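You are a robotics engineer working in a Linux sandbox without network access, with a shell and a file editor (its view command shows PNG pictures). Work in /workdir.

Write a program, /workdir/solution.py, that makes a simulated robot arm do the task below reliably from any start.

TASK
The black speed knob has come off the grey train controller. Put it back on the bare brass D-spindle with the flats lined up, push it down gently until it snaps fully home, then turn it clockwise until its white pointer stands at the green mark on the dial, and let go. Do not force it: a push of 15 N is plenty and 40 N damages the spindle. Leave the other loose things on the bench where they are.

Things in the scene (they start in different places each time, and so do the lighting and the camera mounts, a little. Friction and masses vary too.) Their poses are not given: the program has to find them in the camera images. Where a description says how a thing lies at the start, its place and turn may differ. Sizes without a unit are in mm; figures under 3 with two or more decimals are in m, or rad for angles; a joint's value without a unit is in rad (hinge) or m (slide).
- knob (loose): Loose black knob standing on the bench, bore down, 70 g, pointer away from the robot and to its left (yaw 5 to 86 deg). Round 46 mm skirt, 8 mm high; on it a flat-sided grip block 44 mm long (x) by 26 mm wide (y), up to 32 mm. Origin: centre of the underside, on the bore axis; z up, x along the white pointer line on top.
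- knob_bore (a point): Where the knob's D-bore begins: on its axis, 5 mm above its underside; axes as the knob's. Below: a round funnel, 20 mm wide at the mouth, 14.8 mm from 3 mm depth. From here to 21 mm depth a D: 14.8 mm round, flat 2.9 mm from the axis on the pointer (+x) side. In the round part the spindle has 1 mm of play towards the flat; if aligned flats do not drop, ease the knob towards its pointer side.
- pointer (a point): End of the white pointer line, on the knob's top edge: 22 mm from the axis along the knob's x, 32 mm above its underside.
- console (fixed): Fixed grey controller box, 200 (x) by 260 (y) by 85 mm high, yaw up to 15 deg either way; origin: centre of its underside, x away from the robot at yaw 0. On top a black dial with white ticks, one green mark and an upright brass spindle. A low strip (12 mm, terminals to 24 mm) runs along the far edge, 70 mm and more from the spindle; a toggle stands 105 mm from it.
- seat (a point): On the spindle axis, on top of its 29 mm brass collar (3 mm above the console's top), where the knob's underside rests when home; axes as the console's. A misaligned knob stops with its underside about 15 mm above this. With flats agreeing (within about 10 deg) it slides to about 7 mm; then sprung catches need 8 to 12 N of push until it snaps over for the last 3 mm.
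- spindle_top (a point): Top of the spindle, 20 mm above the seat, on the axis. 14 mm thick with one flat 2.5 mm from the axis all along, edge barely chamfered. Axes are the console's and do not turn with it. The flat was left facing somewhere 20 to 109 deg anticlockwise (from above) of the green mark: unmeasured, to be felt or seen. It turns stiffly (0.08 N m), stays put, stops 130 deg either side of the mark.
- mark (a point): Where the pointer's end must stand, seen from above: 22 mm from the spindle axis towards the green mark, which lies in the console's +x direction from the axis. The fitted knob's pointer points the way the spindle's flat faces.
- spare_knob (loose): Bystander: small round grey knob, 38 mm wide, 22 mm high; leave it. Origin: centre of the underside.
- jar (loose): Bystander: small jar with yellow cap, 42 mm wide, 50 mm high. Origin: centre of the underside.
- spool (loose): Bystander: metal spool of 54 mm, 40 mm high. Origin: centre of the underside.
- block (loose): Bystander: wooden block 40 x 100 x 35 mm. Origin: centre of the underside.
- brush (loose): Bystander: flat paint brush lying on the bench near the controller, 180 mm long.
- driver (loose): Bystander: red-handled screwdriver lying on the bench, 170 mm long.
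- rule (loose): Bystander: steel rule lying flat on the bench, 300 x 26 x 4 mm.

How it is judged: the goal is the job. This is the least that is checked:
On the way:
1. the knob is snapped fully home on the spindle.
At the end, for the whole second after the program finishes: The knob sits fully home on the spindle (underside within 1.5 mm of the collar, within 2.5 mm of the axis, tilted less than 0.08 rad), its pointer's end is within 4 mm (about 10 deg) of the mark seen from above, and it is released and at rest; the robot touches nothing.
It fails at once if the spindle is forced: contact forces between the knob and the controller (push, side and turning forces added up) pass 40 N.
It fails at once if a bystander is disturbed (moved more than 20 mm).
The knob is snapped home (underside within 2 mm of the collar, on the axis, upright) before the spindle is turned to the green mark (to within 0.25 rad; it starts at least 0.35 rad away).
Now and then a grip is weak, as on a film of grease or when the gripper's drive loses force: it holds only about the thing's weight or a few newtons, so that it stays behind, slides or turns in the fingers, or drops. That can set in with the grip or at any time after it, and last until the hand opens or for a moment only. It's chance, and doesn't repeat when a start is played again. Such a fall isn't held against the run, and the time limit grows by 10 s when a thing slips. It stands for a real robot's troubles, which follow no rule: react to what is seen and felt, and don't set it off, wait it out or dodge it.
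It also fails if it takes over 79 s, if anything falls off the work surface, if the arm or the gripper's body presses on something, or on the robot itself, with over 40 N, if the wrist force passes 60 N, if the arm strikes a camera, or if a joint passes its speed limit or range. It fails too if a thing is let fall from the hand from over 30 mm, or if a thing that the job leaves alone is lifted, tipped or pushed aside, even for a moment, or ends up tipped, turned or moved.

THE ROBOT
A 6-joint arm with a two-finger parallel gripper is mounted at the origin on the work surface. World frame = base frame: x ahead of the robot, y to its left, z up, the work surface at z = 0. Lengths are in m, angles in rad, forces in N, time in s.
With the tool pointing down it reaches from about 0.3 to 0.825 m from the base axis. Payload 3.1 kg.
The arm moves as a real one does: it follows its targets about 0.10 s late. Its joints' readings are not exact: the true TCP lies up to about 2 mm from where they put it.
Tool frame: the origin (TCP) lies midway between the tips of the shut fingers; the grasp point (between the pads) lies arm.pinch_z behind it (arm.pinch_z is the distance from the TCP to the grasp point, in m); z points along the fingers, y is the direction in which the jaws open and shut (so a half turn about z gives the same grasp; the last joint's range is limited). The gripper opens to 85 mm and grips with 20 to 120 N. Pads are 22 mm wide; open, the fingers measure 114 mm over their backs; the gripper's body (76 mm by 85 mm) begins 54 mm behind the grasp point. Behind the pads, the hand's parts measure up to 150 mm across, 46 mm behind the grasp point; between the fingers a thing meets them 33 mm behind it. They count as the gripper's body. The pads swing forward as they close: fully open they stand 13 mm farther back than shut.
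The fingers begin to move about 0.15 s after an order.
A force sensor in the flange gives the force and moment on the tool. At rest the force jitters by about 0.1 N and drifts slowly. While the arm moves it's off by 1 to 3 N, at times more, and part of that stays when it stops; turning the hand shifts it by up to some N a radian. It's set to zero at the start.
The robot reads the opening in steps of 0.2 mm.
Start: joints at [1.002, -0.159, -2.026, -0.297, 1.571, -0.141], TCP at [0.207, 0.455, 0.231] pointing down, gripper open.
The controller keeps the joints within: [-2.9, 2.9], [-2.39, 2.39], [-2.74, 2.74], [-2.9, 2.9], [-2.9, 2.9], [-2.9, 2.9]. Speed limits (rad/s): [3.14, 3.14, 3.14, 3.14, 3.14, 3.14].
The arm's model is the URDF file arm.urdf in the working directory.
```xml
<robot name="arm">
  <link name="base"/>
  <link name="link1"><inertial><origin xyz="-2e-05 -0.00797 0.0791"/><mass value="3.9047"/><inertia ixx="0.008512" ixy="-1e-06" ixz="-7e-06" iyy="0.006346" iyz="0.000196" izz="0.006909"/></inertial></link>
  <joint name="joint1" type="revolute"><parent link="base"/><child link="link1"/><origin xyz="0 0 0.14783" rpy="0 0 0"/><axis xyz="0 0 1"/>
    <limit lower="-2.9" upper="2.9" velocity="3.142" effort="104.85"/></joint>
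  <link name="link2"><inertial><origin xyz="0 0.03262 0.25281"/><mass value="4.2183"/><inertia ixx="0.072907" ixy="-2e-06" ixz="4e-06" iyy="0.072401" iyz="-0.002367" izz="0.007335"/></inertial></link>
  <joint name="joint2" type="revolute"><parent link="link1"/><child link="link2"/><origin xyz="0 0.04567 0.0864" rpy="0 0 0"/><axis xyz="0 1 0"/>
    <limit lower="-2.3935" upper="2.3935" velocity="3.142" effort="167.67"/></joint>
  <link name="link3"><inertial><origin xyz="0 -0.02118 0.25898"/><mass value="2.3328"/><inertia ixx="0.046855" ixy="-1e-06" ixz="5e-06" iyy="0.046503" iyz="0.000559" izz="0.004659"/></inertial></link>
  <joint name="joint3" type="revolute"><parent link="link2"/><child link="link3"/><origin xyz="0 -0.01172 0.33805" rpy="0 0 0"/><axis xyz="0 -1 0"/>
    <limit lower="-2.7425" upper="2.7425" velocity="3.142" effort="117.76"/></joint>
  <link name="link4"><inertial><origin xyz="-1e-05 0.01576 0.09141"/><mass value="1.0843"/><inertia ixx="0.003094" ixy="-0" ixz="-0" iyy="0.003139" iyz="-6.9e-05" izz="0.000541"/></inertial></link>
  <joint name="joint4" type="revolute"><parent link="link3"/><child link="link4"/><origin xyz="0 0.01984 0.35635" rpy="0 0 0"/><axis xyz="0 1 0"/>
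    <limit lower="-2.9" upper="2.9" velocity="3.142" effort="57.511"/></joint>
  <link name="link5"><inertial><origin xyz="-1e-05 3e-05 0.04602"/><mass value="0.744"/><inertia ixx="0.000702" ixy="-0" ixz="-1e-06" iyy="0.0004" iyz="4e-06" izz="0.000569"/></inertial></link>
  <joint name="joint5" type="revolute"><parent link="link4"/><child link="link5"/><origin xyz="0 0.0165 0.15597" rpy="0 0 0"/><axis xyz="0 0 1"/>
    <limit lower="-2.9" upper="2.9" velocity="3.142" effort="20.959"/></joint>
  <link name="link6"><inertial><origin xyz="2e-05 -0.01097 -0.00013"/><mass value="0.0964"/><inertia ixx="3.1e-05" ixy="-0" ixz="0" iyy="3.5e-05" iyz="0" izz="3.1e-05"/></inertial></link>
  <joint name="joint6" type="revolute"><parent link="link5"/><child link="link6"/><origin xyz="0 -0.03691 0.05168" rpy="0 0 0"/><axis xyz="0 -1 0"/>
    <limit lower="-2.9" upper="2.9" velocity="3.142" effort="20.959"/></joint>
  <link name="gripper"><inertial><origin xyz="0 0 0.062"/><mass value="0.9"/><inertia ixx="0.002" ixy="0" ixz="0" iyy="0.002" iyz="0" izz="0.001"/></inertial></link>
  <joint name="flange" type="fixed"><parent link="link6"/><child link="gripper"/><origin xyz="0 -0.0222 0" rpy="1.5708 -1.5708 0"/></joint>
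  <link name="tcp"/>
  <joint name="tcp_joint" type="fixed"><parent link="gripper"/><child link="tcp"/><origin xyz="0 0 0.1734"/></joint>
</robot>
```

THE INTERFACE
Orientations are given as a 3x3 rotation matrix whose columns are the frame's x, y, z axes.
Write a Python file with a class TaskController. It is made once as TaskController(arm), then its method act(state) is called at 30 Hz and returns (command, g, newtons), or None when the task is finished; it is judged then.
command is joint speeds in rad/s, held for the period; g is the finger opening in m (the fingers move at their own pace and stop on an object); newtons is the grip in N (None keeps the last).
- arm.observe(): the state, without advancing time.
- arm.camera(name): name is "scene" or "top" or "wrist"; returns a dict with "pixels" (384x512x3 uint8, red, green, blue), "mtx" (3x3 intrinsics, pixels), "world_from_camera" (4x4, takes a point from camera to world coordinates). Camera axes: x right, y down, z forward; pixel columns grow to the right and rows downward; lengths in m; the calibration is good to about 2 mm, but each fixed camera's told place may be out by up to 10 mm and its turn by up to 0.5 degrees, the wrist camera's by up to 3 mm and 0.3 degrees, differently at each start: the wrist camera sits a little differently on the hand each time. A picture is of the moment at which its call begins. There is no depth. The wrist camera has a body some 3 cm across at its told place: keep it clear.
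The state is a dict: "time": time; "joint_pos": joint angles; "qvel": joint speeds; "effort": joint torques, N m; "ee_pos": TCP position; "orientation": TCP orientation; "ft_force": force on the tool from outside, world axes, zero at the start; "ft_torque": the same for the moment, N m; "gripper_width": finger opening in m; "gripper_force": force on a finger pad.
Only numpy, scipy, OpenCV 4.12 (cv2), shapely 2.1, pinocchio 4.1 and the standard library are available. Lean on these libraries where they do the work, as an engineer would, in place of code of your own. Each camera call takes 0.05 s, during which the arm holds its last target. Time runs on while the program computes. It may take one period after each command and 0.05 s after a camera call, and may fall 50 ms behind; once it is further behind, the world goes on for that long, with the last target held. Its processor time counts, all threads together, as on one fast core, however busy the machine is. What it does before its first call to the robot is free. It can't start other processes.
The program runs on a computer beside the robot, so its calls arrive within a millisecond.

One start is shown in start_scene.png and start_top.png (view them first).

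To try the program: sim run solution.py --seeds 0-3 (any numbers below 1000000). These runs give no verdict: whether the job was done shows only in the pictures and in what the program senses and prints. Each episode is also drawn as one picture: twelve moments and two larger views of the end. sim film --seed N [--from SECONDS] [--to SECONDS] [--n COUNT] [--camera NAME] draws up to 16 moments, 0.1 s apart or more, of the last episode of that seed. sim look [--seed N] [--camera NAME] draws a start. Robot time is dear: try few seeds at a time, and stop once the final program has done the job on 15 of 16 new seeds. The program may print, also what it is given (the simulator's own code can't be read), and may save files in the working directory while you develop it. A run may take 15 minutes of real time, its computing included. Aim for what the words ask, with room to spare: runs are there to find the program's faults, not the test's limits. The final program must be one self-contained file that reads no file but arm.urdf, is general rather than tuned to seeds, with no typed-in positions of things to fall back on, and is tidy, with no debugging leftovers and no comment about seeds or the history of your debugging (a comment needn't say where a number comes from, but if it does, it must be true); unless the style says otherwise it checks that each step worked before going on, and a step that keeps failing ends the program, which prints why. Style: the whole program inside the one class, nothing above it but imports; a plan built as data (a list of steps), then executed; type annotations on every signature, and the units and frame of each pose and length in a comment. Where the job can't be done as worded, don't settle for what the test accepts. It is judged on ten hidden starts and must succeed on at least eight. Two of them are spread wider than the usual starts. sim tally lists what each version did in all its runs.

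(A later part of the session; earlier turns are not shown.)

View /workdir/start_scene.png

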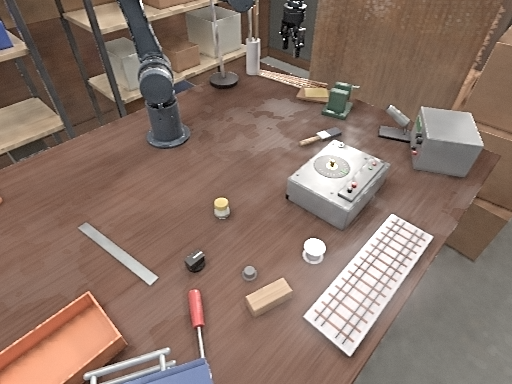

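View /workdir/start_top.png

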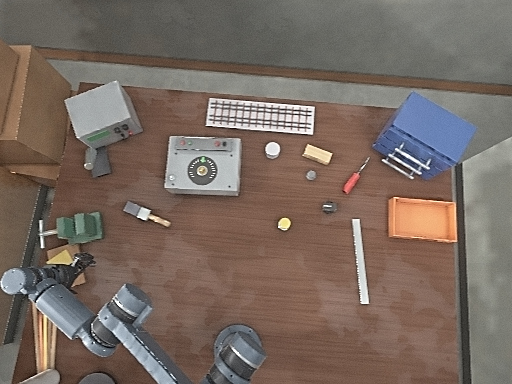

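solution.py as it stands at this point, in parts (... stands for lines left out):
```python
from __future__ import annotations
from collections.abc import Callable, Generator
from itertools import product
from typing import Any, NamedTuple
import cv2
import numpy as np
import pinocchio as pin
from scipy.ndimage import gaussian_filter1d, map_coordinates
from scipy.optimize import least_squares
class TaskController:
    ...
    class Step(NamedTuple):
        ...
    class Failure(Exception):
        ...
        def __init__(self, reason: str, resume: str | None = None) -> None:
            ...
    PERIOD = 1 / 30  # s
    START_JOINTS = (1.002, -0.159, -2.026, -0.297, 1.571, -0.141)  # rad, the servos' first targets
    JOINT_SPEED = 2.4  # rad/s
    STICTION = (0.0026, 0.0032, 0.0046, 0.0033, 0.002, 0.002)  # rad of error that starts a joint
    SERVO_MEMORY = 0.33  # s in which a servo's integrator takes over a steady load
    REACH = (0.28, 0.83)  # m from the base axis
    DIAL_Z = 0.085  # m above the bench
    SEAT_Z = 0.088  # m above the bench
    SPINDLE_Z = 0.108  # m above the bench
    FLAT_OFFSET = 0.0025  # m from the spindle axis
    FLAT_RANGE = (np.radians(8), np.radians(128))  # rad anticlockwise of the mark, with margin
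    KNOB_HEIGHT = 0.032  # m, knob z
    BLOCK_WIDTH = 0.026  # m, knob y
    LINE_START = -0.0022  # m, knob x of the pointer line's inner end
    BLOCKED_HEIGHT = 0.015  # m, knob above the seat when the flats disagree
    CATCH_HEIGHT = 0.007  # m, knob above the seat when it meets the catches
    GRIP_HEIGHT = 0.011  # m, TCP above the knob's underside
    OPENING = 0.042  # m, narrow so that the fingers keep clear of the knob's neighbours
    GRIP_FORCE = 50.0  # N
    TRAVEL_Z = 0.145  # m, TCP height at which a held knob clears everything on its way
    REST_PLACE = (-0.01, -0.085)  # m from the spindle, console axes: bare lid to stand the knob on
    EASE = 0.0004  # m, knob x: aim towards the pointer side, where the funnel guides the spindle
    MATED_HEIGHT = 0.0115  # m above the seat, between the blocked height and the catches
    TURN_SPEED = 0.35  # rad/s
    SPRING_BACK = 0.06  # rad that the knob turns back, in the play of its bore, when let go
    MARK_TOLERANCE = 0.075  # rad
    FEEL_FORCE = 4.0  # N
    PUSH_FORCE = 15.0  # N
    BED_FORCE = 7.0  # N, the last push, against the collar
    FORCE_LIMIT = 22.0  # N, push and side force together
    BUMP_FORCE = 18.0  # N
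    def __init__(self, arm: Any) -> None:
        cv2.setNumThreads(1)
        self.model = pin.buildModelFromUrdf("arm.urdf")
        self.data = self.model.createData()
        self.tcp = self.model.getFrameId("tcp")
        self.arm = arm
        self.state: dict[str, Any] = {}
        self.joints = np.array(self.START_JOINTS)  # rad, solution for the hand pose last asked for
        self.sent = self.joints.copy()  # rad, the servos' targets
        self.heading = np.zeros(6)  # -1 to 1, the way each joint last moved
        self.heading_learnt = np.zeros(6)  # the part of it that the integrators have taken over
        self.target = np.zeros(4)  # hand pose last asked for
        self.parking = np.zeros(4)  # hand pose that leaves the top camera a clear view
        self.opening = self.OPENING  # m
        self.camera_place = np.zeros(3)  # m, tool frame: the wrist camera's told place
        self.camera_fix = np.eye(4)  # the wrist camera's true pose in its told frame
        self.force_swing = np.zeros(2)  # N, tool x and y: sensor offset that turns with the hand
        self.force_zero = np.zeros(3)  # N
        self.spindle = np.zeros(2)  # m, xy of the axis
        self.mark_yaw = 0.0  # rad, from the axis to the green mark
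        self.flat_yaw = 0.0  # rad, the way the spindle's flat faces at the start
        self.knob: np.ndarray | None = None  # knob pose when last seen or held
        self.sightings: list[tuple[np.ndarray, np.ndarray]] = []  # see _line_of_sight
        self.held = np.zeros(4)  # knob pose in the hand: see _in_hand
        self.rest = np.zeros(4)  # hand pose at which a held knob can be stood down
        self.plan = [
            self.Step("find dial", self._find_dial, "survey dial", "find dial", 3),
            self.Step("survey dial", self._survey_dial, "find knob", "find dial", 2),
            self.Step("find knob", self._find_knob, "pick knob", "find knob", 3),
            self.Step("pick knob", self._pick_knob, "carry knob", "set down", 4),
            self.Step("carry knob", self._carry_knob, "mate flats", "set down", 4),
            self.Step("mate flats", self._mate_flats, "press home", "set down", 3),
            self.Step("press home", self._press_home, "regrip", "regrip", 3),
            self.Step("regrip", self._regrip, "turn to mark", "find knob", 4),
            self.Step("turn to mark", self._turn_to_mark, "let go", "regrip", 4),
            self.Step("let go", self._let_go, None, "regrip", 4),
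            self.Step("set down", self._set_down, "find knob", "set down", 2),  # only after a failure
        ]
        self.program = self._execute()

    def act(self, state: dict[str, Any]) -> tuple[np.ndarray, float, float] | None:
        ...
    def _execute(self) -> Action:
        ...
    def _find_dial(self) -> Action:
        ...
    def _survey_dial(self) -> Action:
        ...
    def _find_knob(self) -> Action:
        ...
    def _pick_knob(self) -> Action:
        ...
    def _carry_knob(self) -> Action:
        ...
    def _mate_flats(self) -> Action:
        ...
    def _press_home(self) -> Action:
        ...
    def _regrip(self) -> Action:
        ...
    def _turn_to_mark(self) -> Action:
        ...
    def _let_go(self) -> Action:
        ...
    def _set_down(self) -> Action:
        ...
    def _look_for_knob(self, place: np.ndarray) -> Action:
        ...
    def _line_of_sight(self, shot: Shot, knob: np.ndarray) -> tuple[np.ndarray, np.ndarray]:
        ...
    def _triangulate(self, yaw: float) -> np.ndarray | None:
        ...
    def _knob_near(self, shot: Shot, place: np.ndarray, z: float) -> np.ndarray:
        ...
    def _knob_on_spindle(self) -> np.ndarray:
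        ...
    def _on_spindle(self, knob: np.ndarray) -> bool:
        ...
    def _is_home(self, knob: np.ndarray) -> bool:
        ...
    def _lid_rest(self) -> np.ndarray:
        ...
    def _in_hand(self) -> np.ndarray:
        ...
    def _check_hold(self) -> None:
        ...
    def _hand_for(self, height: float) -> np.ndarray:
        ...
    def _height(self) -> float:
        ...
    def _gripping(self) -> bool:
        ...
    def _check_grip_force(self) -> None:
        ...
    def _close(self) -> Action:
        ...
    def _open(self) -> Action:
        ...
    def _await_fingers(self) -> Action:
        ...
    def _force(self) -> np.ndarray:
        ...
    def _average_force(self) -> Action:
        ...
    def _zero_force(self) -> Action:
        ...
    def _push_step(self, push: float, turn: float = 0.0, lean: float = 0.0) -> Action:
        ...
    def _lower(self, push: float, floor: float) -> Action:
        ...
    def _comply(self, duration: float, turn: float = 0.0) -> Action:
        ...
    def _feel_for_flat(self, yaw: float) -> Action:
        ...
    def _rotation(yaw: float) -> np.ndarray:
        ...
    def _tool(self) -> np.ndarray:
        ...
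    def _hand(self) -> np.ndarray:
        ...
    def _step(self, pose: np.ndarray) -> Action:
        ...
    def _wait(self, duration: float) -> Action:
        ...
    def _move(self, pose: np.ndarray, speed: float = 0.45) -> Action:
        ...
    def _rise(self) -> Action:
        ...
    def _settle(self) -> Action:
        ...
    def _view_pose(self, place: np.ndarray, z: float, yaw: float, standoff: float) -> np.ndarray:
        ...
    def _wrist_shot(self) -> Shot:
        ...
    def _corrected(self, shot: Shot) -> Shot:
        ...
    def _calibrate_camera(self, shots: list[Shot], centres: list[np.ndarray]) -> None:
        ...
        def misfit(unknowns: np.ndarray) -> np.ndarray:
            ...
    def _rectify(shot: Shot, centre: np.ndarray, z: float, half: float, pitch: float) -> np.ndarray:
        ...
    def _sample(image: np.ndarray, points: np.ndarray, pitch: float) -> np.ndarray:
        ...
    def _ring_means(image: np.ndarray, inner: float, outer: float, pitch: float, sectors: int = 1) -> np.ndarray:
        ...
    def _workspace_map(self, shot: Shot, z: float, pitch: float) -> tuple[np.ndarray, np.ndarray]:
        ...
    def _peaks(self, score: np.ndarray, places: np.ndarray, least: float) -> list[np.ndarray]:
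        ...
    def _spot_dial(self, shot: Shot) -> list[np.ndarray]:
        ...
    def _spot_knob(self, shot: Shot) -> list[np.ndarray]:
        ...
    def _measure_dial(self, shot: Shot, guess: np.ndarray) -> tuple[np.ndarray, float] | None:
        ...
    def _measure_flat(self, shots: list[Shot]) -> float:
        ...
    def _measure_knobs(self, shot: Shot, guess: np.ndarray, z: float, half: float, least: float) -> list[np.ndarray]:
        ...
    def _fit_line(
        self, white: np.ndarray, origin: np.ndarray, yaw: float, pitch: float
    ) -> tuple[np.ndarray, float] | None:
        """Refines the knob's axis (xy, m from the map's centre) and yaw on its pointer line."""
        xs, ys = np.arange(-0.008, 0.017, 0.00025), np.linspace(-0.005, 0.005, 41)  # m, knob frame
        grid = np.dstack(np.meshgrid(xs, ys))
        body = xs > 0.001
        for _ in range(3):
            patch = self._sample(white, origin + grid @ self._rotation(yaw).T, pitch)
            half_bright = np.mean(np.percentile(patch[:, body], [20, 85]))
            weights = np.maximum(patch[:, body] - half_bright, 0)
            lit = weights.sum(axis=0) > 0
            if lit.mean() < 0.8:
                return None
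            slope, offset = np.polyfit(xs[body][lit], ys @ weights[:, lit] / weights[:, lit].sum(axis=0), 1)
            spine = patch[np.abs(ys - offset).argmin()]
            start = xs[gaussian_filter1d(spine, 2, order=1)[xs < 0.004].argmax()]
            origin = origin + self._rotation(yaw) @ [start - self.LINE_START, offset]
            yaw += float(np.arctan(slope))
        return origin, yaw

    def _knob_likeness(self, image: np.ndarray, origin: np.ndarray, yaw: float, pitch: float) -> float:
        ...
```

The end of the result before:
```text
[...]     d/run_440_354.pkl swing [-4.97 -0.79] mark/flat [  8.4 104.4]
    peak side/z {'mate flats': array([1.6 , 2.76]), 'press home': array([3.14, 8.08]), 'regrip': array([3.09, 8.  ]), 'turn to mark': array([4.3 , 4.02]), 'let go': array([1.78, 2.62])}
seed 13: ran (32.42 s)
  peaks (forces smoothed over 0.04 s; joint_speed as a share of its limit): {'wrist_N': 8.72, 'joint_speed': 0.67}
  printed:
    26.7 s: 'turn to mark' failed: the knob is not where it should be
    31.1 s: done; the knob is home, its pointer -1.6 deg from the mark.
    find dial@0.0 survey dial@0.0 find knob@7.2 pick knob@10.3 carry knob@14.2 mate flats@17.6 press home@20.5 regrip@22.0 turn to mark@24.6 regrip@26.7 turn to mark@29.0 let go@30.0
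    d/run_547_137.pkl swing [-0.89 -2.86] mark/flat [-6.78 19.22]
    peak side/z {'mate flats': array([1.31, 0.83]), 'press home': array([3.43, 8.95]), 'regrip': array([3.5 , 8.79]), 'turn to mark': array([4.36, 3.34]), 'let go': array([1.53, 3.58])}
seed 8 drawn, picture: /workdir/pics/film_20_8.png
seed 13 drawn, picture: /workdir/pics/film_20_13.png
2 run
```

```bash
cd /workdir; python - <<'E'
import pickle,numpy as np,cv2
from solution import TaskController as T
log,sh,v=pickle.load(open('d/run_547_137.pkl','rb'))
c=T(None); c.camera_fix=v['camera_fix']
w=[s for s in sh if s[0]=='wrist' and 26<s[2]['time']<30.2]
r=[[],[]]
for s in w[:4]:
    shot=c._corrected(s[3]); im=c._rectify(shot,v['spindle'],.124,.037,.0005)
    white=im.min(2); g=cv2.morphologyEx(white, cv2.MORPH_OPEN, np.ones((15, 15)))
    st=cv2.morphologyEx((white > 1.3 * g + 15).astype(np.uint8), cv2.MORPH_OPEN, np.ones((4, 4)))
    r[0].append(im[...,::-1]); r[1].append(np.dstack([st*255]*3))
    print(s[2]['time'],[(k-np.r_[v['spindle'],0,0]).round(3) for k in c._measure_knobs(shot,v['spindle'],.092,.025,-.99)],cv2.connectedComponentsWithStats(st)[2][:,4])
cv2.imwrite('m.png',cv2.resize(np.vstack([np.hstack(x) for x in r]).astype(np.uint8),None,fx=2.6,fy=2.6))
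E
```

View /workdir/m.png

```text
26.6667 [array([ 0.032, -0.008,  0.092,  2.878]), array([ 0.007,  0.019,  0.092, -0.616]), array([ 0.003, -0.019,  0.092,  0.373]), array([ 0.016, -0.021,  0.092,  2.827]), array([0.022, 0.008, 0.092, 2.518])] [20061   123    71    61    26    24    20    32    22    65   350    34
   528    33   318    55    22    26    61    58   153    24    24    10]
27.1167 [array([ 0.004, -0.002,  0.092, -0.113]), array([ 0.029, -0.005,  0.092,  2.969]), array([-0.005, -0.024,  0.092, -0.165]), array([ 0.014, -0.028,  0.092,  2.954]), array([ 0.006,  0.032,  0.092, -0.78 ]), array([0.023, 0.018, 0.092, 2.533])] [20059    21    12    27    20    20    36    22    27   508    32    90
   534   492     8    49    29    38   148    21     8]
29.0333 [array([ 0.033, -0.006,  0.092,  2.931]), array([ 0.004, -0.002,  0.092, -0.074]), array([ 0.006,  0.02 ,  0.092, -0.549])] [20239   216    39    32    31    20    16    16    22    42    60   174
    12   537    31   338    43    10   131    56    16    61    20    31
     8]
29.9833 [array([ 0.031, -0.009,  0.092,  2.834]), array([ 0.004, -0.002,  0.092, -0.193]), array([ 0.008,  0.019,  0.092, -0.632]), array([-0.   , -0.019,  0.092,  0.236]), array([ 0.016, -0.02 ,  0.092,  3.006])] [20206    74    81    26    24    12    12    16    22    45    16    79
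   228    30   534    38   326    53    14    60    16    59    16   147
    57    10]
```

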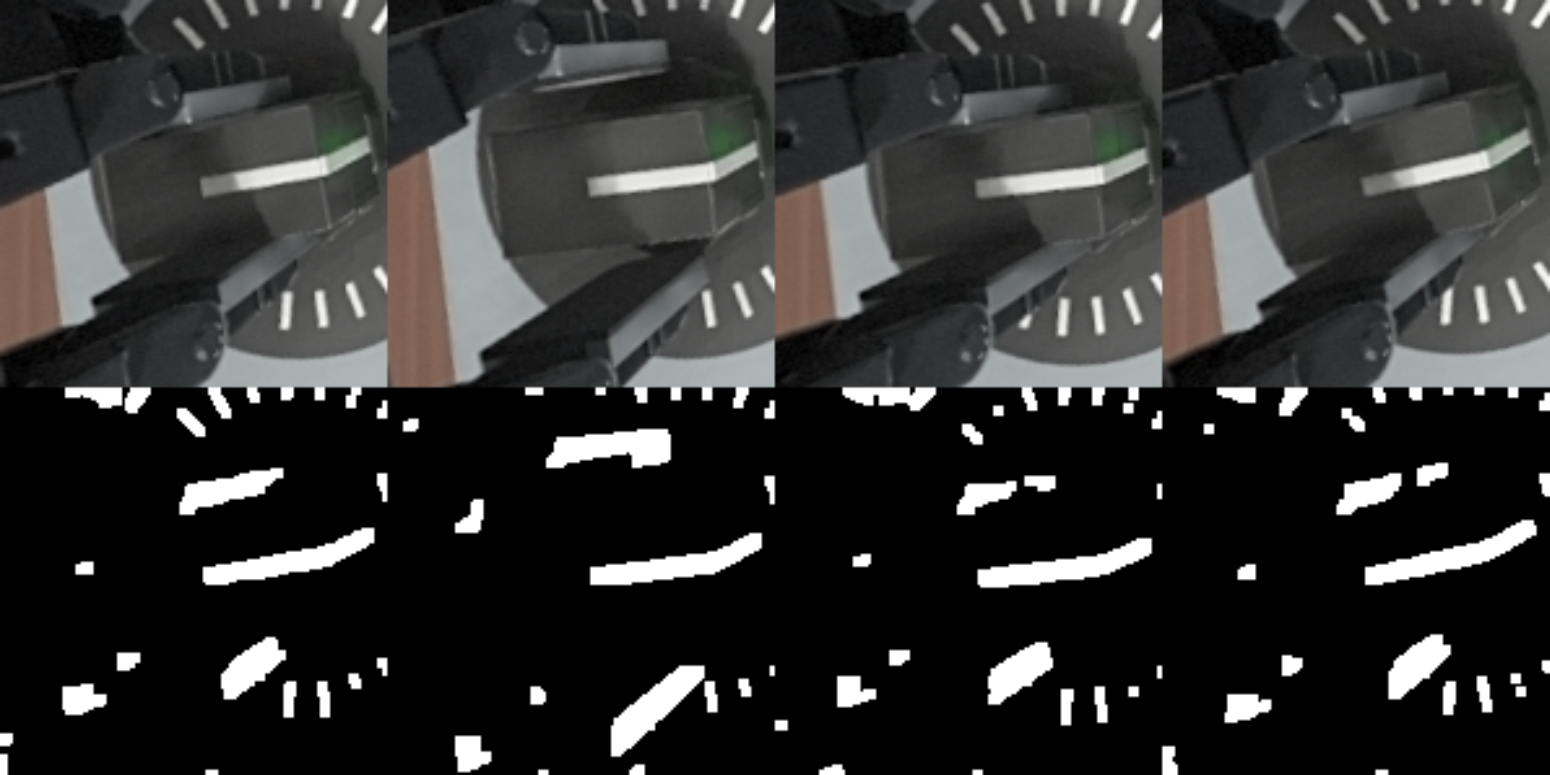

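```bash
cd /workdir; cp solution.py prev.py; cat > ed.py <<'E'
s=open('solution.py').read()
def rep(a,b):
    global s
    assert s.count(a)==1,a
    s=s.replace(a,b)
rep('''            half_bright = np.mean(np.percentile(patch[:, body], [20, 85]))
            weights = np.maximum(patch[:, body] - half_bright, 0)
            lit = weights.sum(axis=0) > 0
''','''            dark, bright = np.percentile(patch[:, body], [20, 85], axis=0)  # per section: shadows may cross
            weights = np.maximum(patch[:, body] - (dark + bright) / 2, 0)
            lit = bright > 1.2 * dark + 10
''')
rep('''            start = xs[gaussian_filter1d(spine, 2, order=1)[xs < 0.004].argmax()]
''','''            start = xs[tip][gaussian_filter1d(spine, 2, order=1)[tip].argmax()]
''')
rep("        body = xs > 0.001\n","        body, tip = xs > 0.001, np.abs(xs - self.LINE_START) < 0.0016\n")
open('solution.py','w').write(s)
E
python ed.py; cat > t4.py <<'E'
import pickle,glob,numpy as np
from solution import TaskController as T
from prev import TaskController as P
np.set_printoptions(precision=2,suppress=True,linewidth=200)
n=0;D=[]
for f in sorted(glob.glob('d/run_*')+glob.glob('old/run_???_*')):
    log,sh,v=pickle.load(open(f,'rb'))
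    if 'camera_fix' not in v: continue
    c=T(None);p=P(None); c.camera_fix=v['camera_fix']
    for nm,cur,st,cam in sh:
        if nm!='wrist' or cur=='survey dial': continue
        cam=c._corrected(cam); x=st['ee_pos']; o=[]
        for k in (c,p):
            if cur=='find knob':
                g=cam['world_from_camera'][:2,3]; z=.088 if np.linalg.norm(g-v['spindle'])<.12 else 0
                o.append((k._measure_knobs(cam,g,z,.11,.1)+[None])[0])
            else:
                try:o.append(k._knob_near(cam,x[:2],x[2]-.011 if st['gripper_width']<.03 else (.092 if x[2]>.08 else 0)))
                except k.Failure:o.append(None)
        if o[0] is None or o[1] is None: print(f,cur,round(st['time'],1),o)
        else: D.append((o[0]-o[1])*[1e3,1e3,1,57.3])
print(len(D),np.abs(D).max(0),np.std(D,0))
E
python t4.py
```

```text
d/run_547_137.pkl turn to mark 26.7 [array([ 0.55,  0.14,  0.09, -0.17]), None]
old/run_586_226.pkl find knob 49.1 [None, None]
old/run_586_226.pkl find knob 49.9 [None, None]
110 [0.24 0.35 0.   1.66] [0.03 0.06 0.   0.29]
```

```bash
cd /workdir; sim run solution.py --seeds 100-107
```

```text
seed 100: ran (35.5 s)
  peaks (forces smoothed over 0.04 s; joint_speed as a share of its limit): {'wrist_N': 9.51, 'joint_speed': 0.61}
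  printed:
    34.2 s: done; the knob is home, its pointer -0.7 deg from the mark.
seed 101: ran (28.83 s)
  peaks (forces smoothed over 0.04 s; joint_speed as a share of its limit): {'wrist_N': 7.66, 'joint_speed': 0.6}
  printed:
    27.5 s: done; the knob is home, its pointer -0.7 deg from the mark.
seed 102: ran (32.4 s)
  peaks (forces smoothed over 0.04 s; joint_speed as a share of its limit): {'wrist_N': 9.29, 'joint_speed': 0.6}
  printed:
    31.1 s: done; the knob is home, its pointer +1.0 deg from the mark.
seed 103: ran (31.47 s)
  peaks (forces smoothed over 0.04 s; joint_speed as a share of its limit): {'wrist_N': 8.51, 'joint_speed': 0.6}
  printed:
    30.2 s: done; the knob is home, its pointer +1.7 deg from the mark.
seed 104: ran (31.13 s)
  peaks (forces smoothed over 0.04 s; joint_speed as a share of its limit): {'wrist_N': 8.06, 'joint_speed': 0.6}
  printed:
    29.8 s: done; the knob is home, its pointer -0.3 deg from the mark.
seed 105: ran (29.33 s)
  peaks (forces smoothed over 0.04 s; joint_speed as a share of its limit): {'wrist_N': 9.54, 'joint_speed': 0.61}
  printed:
    28.0 s: done; the knob is home, its pointer -0.3 deg from the mark.
seed 106: ran (48.07 s)
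  peaks (forces smoothed over 0.04 s; joint_speed as a share of its limit): {'wrist_N': 8.82, 'joint_speed': 0.6}
  printed:
    13.4 s: 'pick knob' failed: the grip is weak
    21.7 s: 'pick knob' failed: the knob has slipped in the fingers
    46.8 s: done; the knob is home, its pointer +0.3 deg from the mark.
seed 107: ran (29.67 s)
  peaks (forces smoothed over 0.04 s; joint_speed as a share of its limit): {'wrist_N': 8.47, 'joint_speed': 0.6}
  printed:
    28.4 s: done; the knob is home, its pointer +0.6 deg from the mark.
seed 100 drawn, picture: /workdir/pics/film_28_100.png
seed 101 drawn, picture: /workdir/pics/film_28_101.png
seed 102 drawn, picture: /workdir/pics/film_28_102.png
seed 103 drawn, picture: /workdir/pics/film_28_103.png
seed 104 drawn, picture: /workdir/pics/film_28_104.png
seed 105 drawn, picture: /workdir/pics/film_28_105.png
seed 106 drawn, picture: /workdir/pics/film_28_106.png
seed 107 drawn, picture: /workdir/pics/film_28_107.png
8 run
```

```bash
cd /workdir; sim run solution.py --seeds 108-115; python - <<'E'
import cv2,numpy as np,glob
for k,r in enumerate((range(100,108),range(108,116))):
    im=[]
    for s in r:
        i=cv2.imread(sorted(glob.glob(f'pics/film_*_{s}.png'))[-1])
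        t=np.hstack([i[0:225,0:300],i[450:675,900:1200],cv2.resize(i[675:,0:600],(300,225),interpolation=cv2.INTER_AREA)])
        cv2.putText(t,str(s),(5,215),0,.7,(0,255,255),2); im.append(t)
    cv2.imwrite(f'm{k}.png',np.vstack([np.hstack(im[j:j+2]) for j in range(0,8,2)]))
E
```

View /workdir/m0.png

View /workdir/m1.png

```text
seed 108: ran (30.87 s)
  peaks (forces smoothed over 0.04 s; joint_speed as a share of its limit): {'wrist_N': 9.27, 'joint_speed': 0.6}
  printed:
    29.6 s: done; the knob is home, its pointer +1.1 deg from the mark.
seed 109: ran (39.65 s)
  peaks (forces smoothed over 0.04 s; joint_speed as a share of its limit): {'wrist_N': 10.22, 'joint_speed': 0.6}
  printed:
    13.9 s: 'pick knob' failed: the knob has slipped in the fingers
    38.4 s: done; the knob is home, its pointer +0.3 deg from the mark.
seed 110: ran (30.13 s)
  peaks (forces smoothed over 0.04 s; joint_speed as a share of its limit): {'wrist_N': 8.84, 'joint_speed': 0.6}
  printed:
    28.8 s: done; the knob is home, its pointer -1.8 deg from the mark.
seed 111: ran (31.87 s)
  peaks (forces smoothed over 0.04 s; joint_speed as a share of its limit): {'wrist_N': 9.45, 'joint_speed': 0.61}
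  printed:
    30.6 s: done; the knob is home, its pointer +0.9 deg from the mark.
seed 112: ran (29.63 s)
  peaks (forces smoothed over 0.04 s; joint_speed as a share of its limit): {'wrist_N': 10.43, 'joint_speed': 0.61}
  printed:
    28.3 s: done; the knob is home, its pointer -0.3 deg from the mark.
seed 113: ran (30.33 s)
  peaks (forces smoothed over 0.04 s; joint_speed as a share of its limit): {'wrist_N': 8.76, 'joint_speed': 0.6}
  printed:
    29.0 s: done; the knob is home, its pointer +0.3 deg from the mark.
seed 114: ran (32.67 s)
  peaks (forces smoothed over 0.04 s; joint_speed as a share of its limit): {'wrist_N': 8.75, 'joint_speed': 0.6}
  printed:
    31.4 s: done; the knob is home, its pointer +0.9 deg from the mark.
seed 115: ran (37.32 s)
  peaks (forces smoothed over 0.04 s; joint_speed as a share of its limit): {'wrist_N': 11.4, 'joint_speed': 0.6}
  printed:
    13.9 s: 'pick knob' failed: the knob has slipped in the fingers
    36.0 s: done; the knob is home, its pointer -0.2 deg from the mark.
seed 108 drawn, picture: /workdir/pics/film_36_108.png
seed 109 drawn, picture: /workdir/pics/film_36_109.png
seed 110 drawn, picture: /workdir/pics/film_36_110.png
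seed 111 drawn, picture: /workdir/pics/film_36_111.png
seed 112 drawn, picture: /workdir/pics/film_36_112.png
seed 113 drawn, picture: /workdir/pics/film_36_113.png
seed 114 drawn, picture: /workdir/pics/film_36_114.png
seed 115 drawn, picture: /workdir/pics/film_36_115.png
8 run
```

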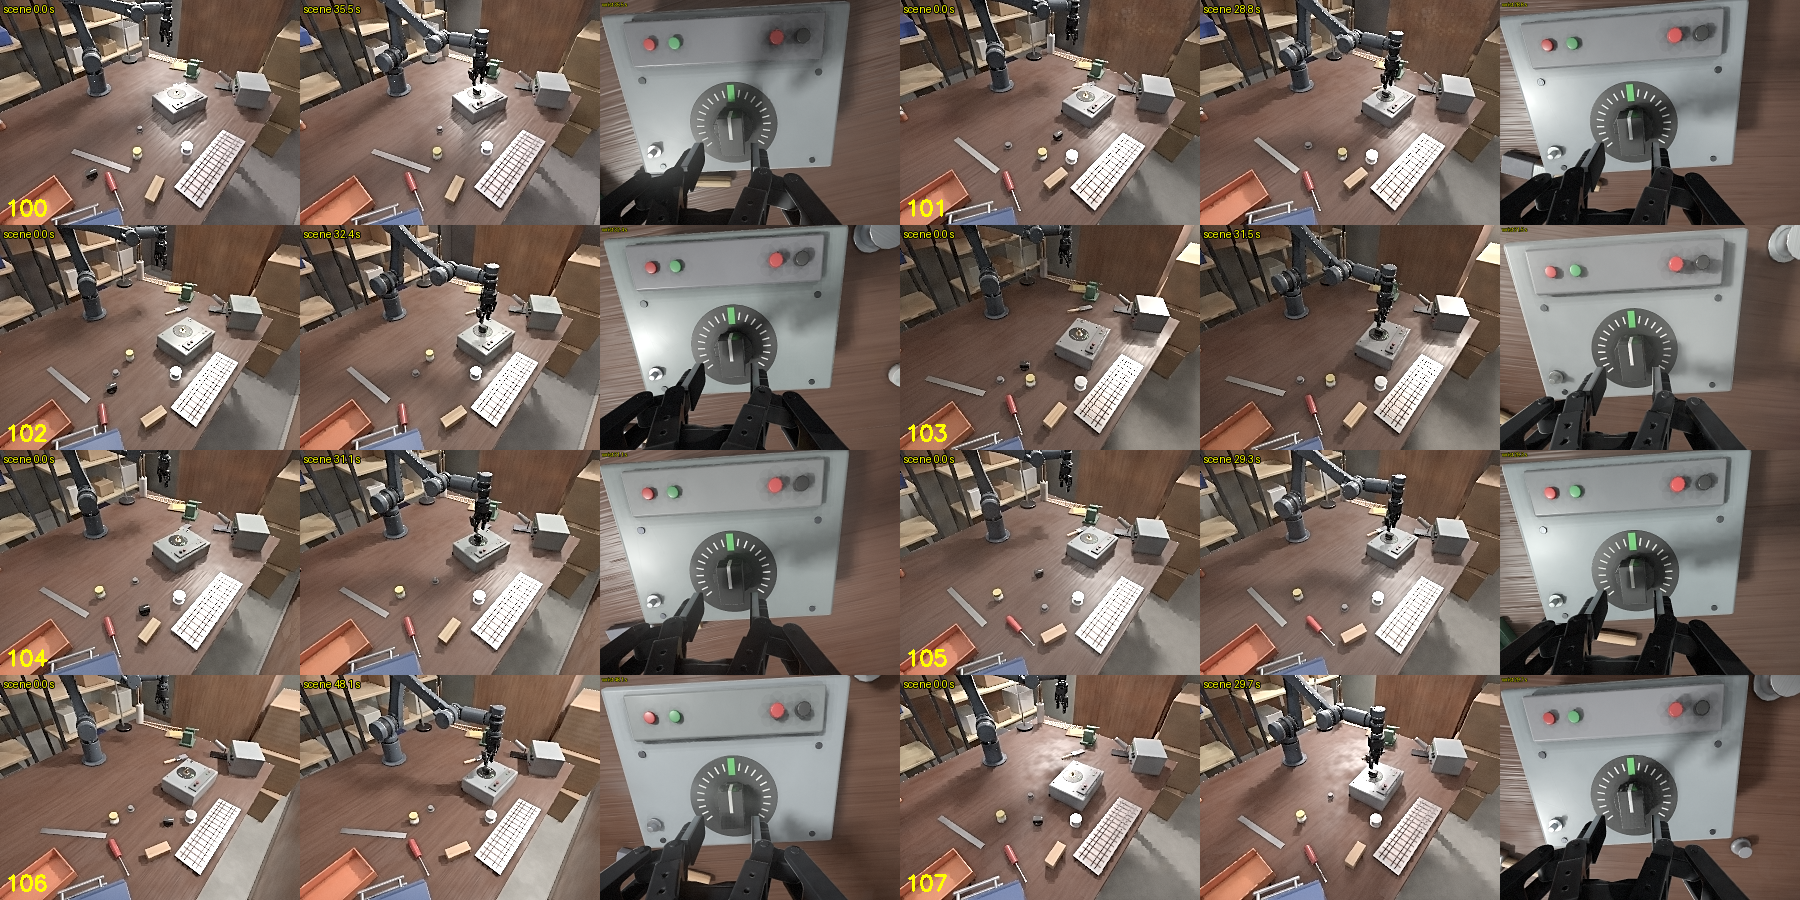

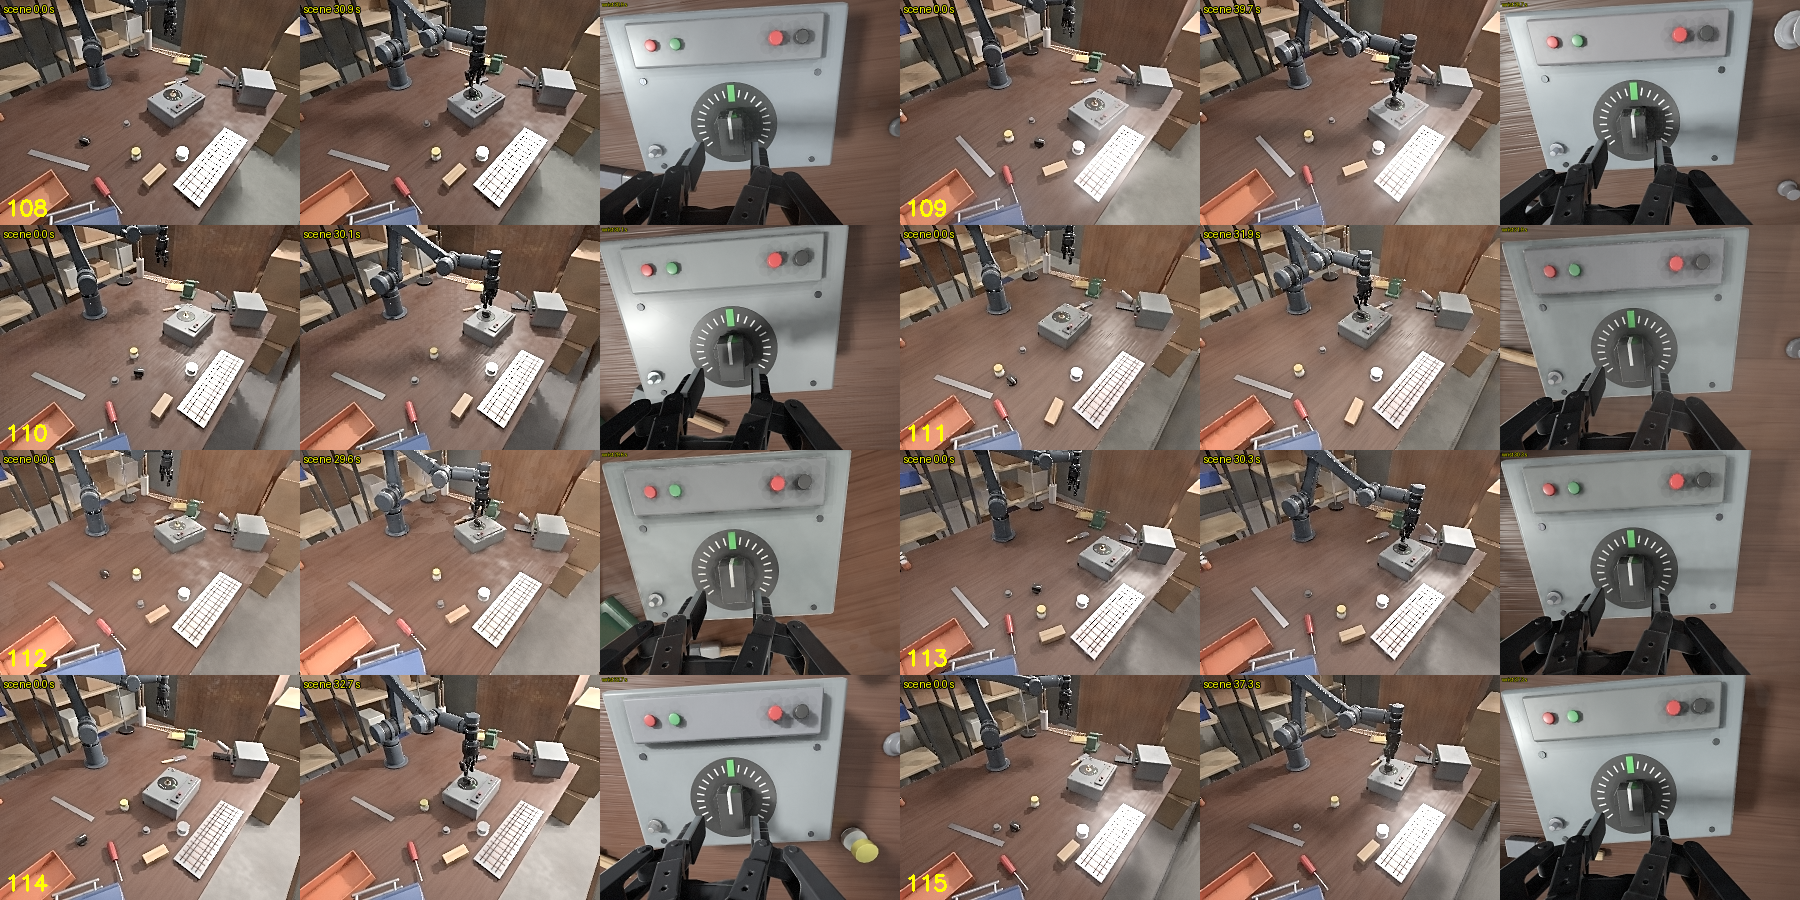

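```bash
cd /workdir; a=$(sim film --seed 111 --from 11 --to 15 --n 8 --camera wrist | awk '{print $2}'); b=$(sim film --seed 109 --from 13.1 --to 15.2 --n 8 --camera wrist| awk '{print $2}'); python -c "
import cv2,numpy as np
cv2.imwrite('m.png',np.vstack([cv2.imread('$a'),cv2.imread('$b')]))"; sim tally; grep -n "print(" solution.py
```

View /workdir/m.png

```text
version 1, probe.py: 1 runs, on seeds 1; peak wrist force 0 N, highest fall 0 mm, largest shift of a thing to be left alone 0 mm
version 2, run1.py: 3 runs, on seeds 1,5-6; peak wrist force 4 N, highest fall 0 mm, largest shift of a thing to be left alone 0 mm
version 3, dev.py: 1 runs, on seeds 1; peak wrist force 5 N, highest fall 9 mm, largest shift of a thing to be left alone 0 mm
version 4, dev.py: 1 runs, on seeds 1; peak wrist force 19 N, highest fall 0 mm, largest shift of a thing to be left alone 0 mm
version 5, dev.py: 4 runs, on seeds 2-5; peak wrist force 34 N, highest fall 0 mm, largest shift of a thing to be left alone 0 mm
version 6, dev.py: 4 runs, on seeds 2,4,7-8; peak wrist force 8 N, highest fall 0 mm, largest shift of a thing to be left alone 0 mm
version 7, inj_flat.py: 1 runs, on seeds 9; peak wrist force 11 N, highest fall 0 mm, largest shift of a thing to be left alone 0 mm
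version 8, inj_bench.py: 1 runs, on seeds 10; peak wrist force 10 N, highest fall 94 mm, largest shift of a thing to be left alone 0 mm
version 9, inj_hover.py: 1 runs, on seeds 11; peak wrist force 12 N, highest fall 8 mm, largest shift of a thing to be left alone 0 mm
version 10, inj_lid.py: 1 runs, on seeds 12; peak wrist force 4 N, highest fall 15 mm, largest shift of a thing to be left alone 0 mm
version 11, dev.py: 2 runs, on seeds 8,13; peak wrist force 9 N, highest fall 0 mm, largest shift of a thing to be left alone 0 mm
version 12, solution.py as it stands: 16 runs, on seeds 100-115; peak wrist force 11 N, highest fall 0 mm, largest shift of a thing to be left alone 0 mm
132:                print(f"{self.state['time']:.1f} s: '{name}' failed: {failure}")
134:                    print(f"Giving up: '{name}' failed {step.tries} times.")
138:        print(f"{self.state['time']:.1f} s: done; the knob is home, its pointer {error:+.1f} deg from the mark.")
```

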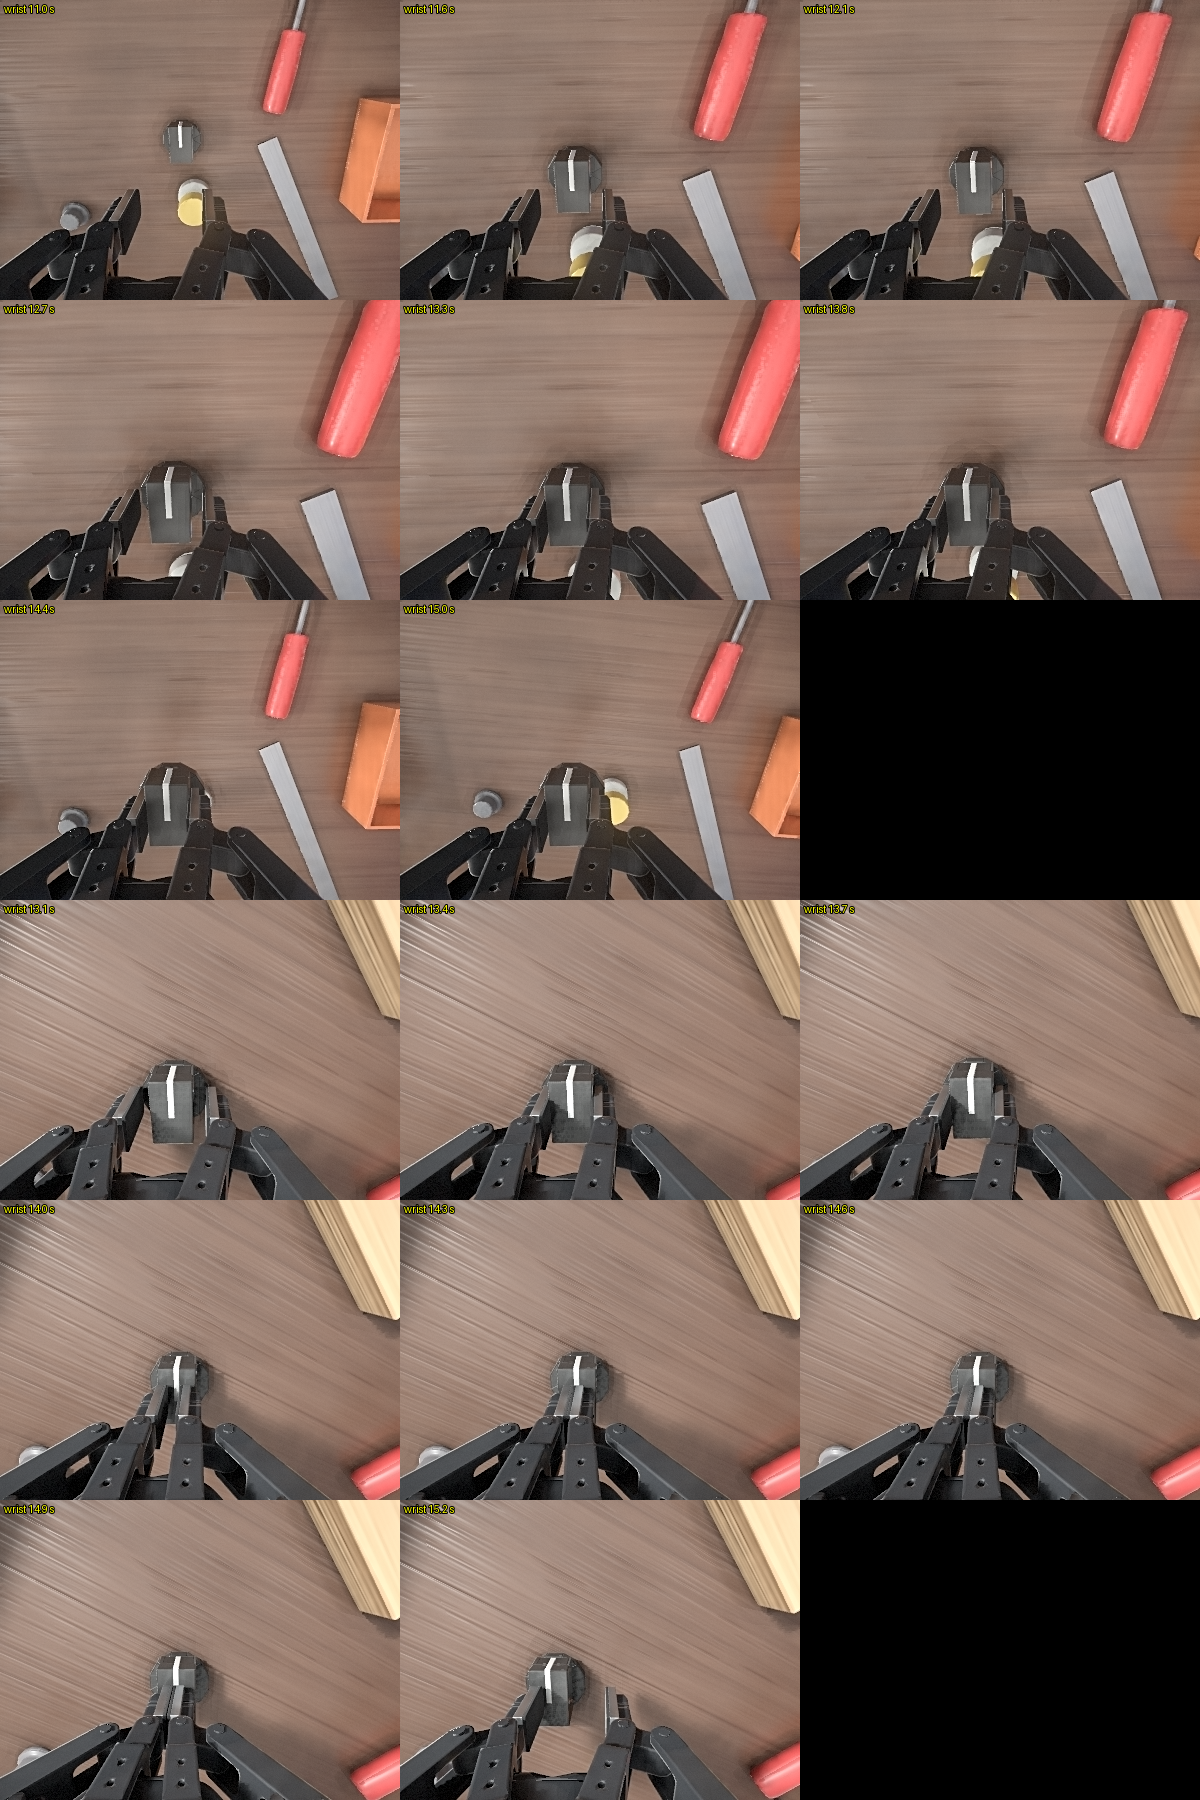

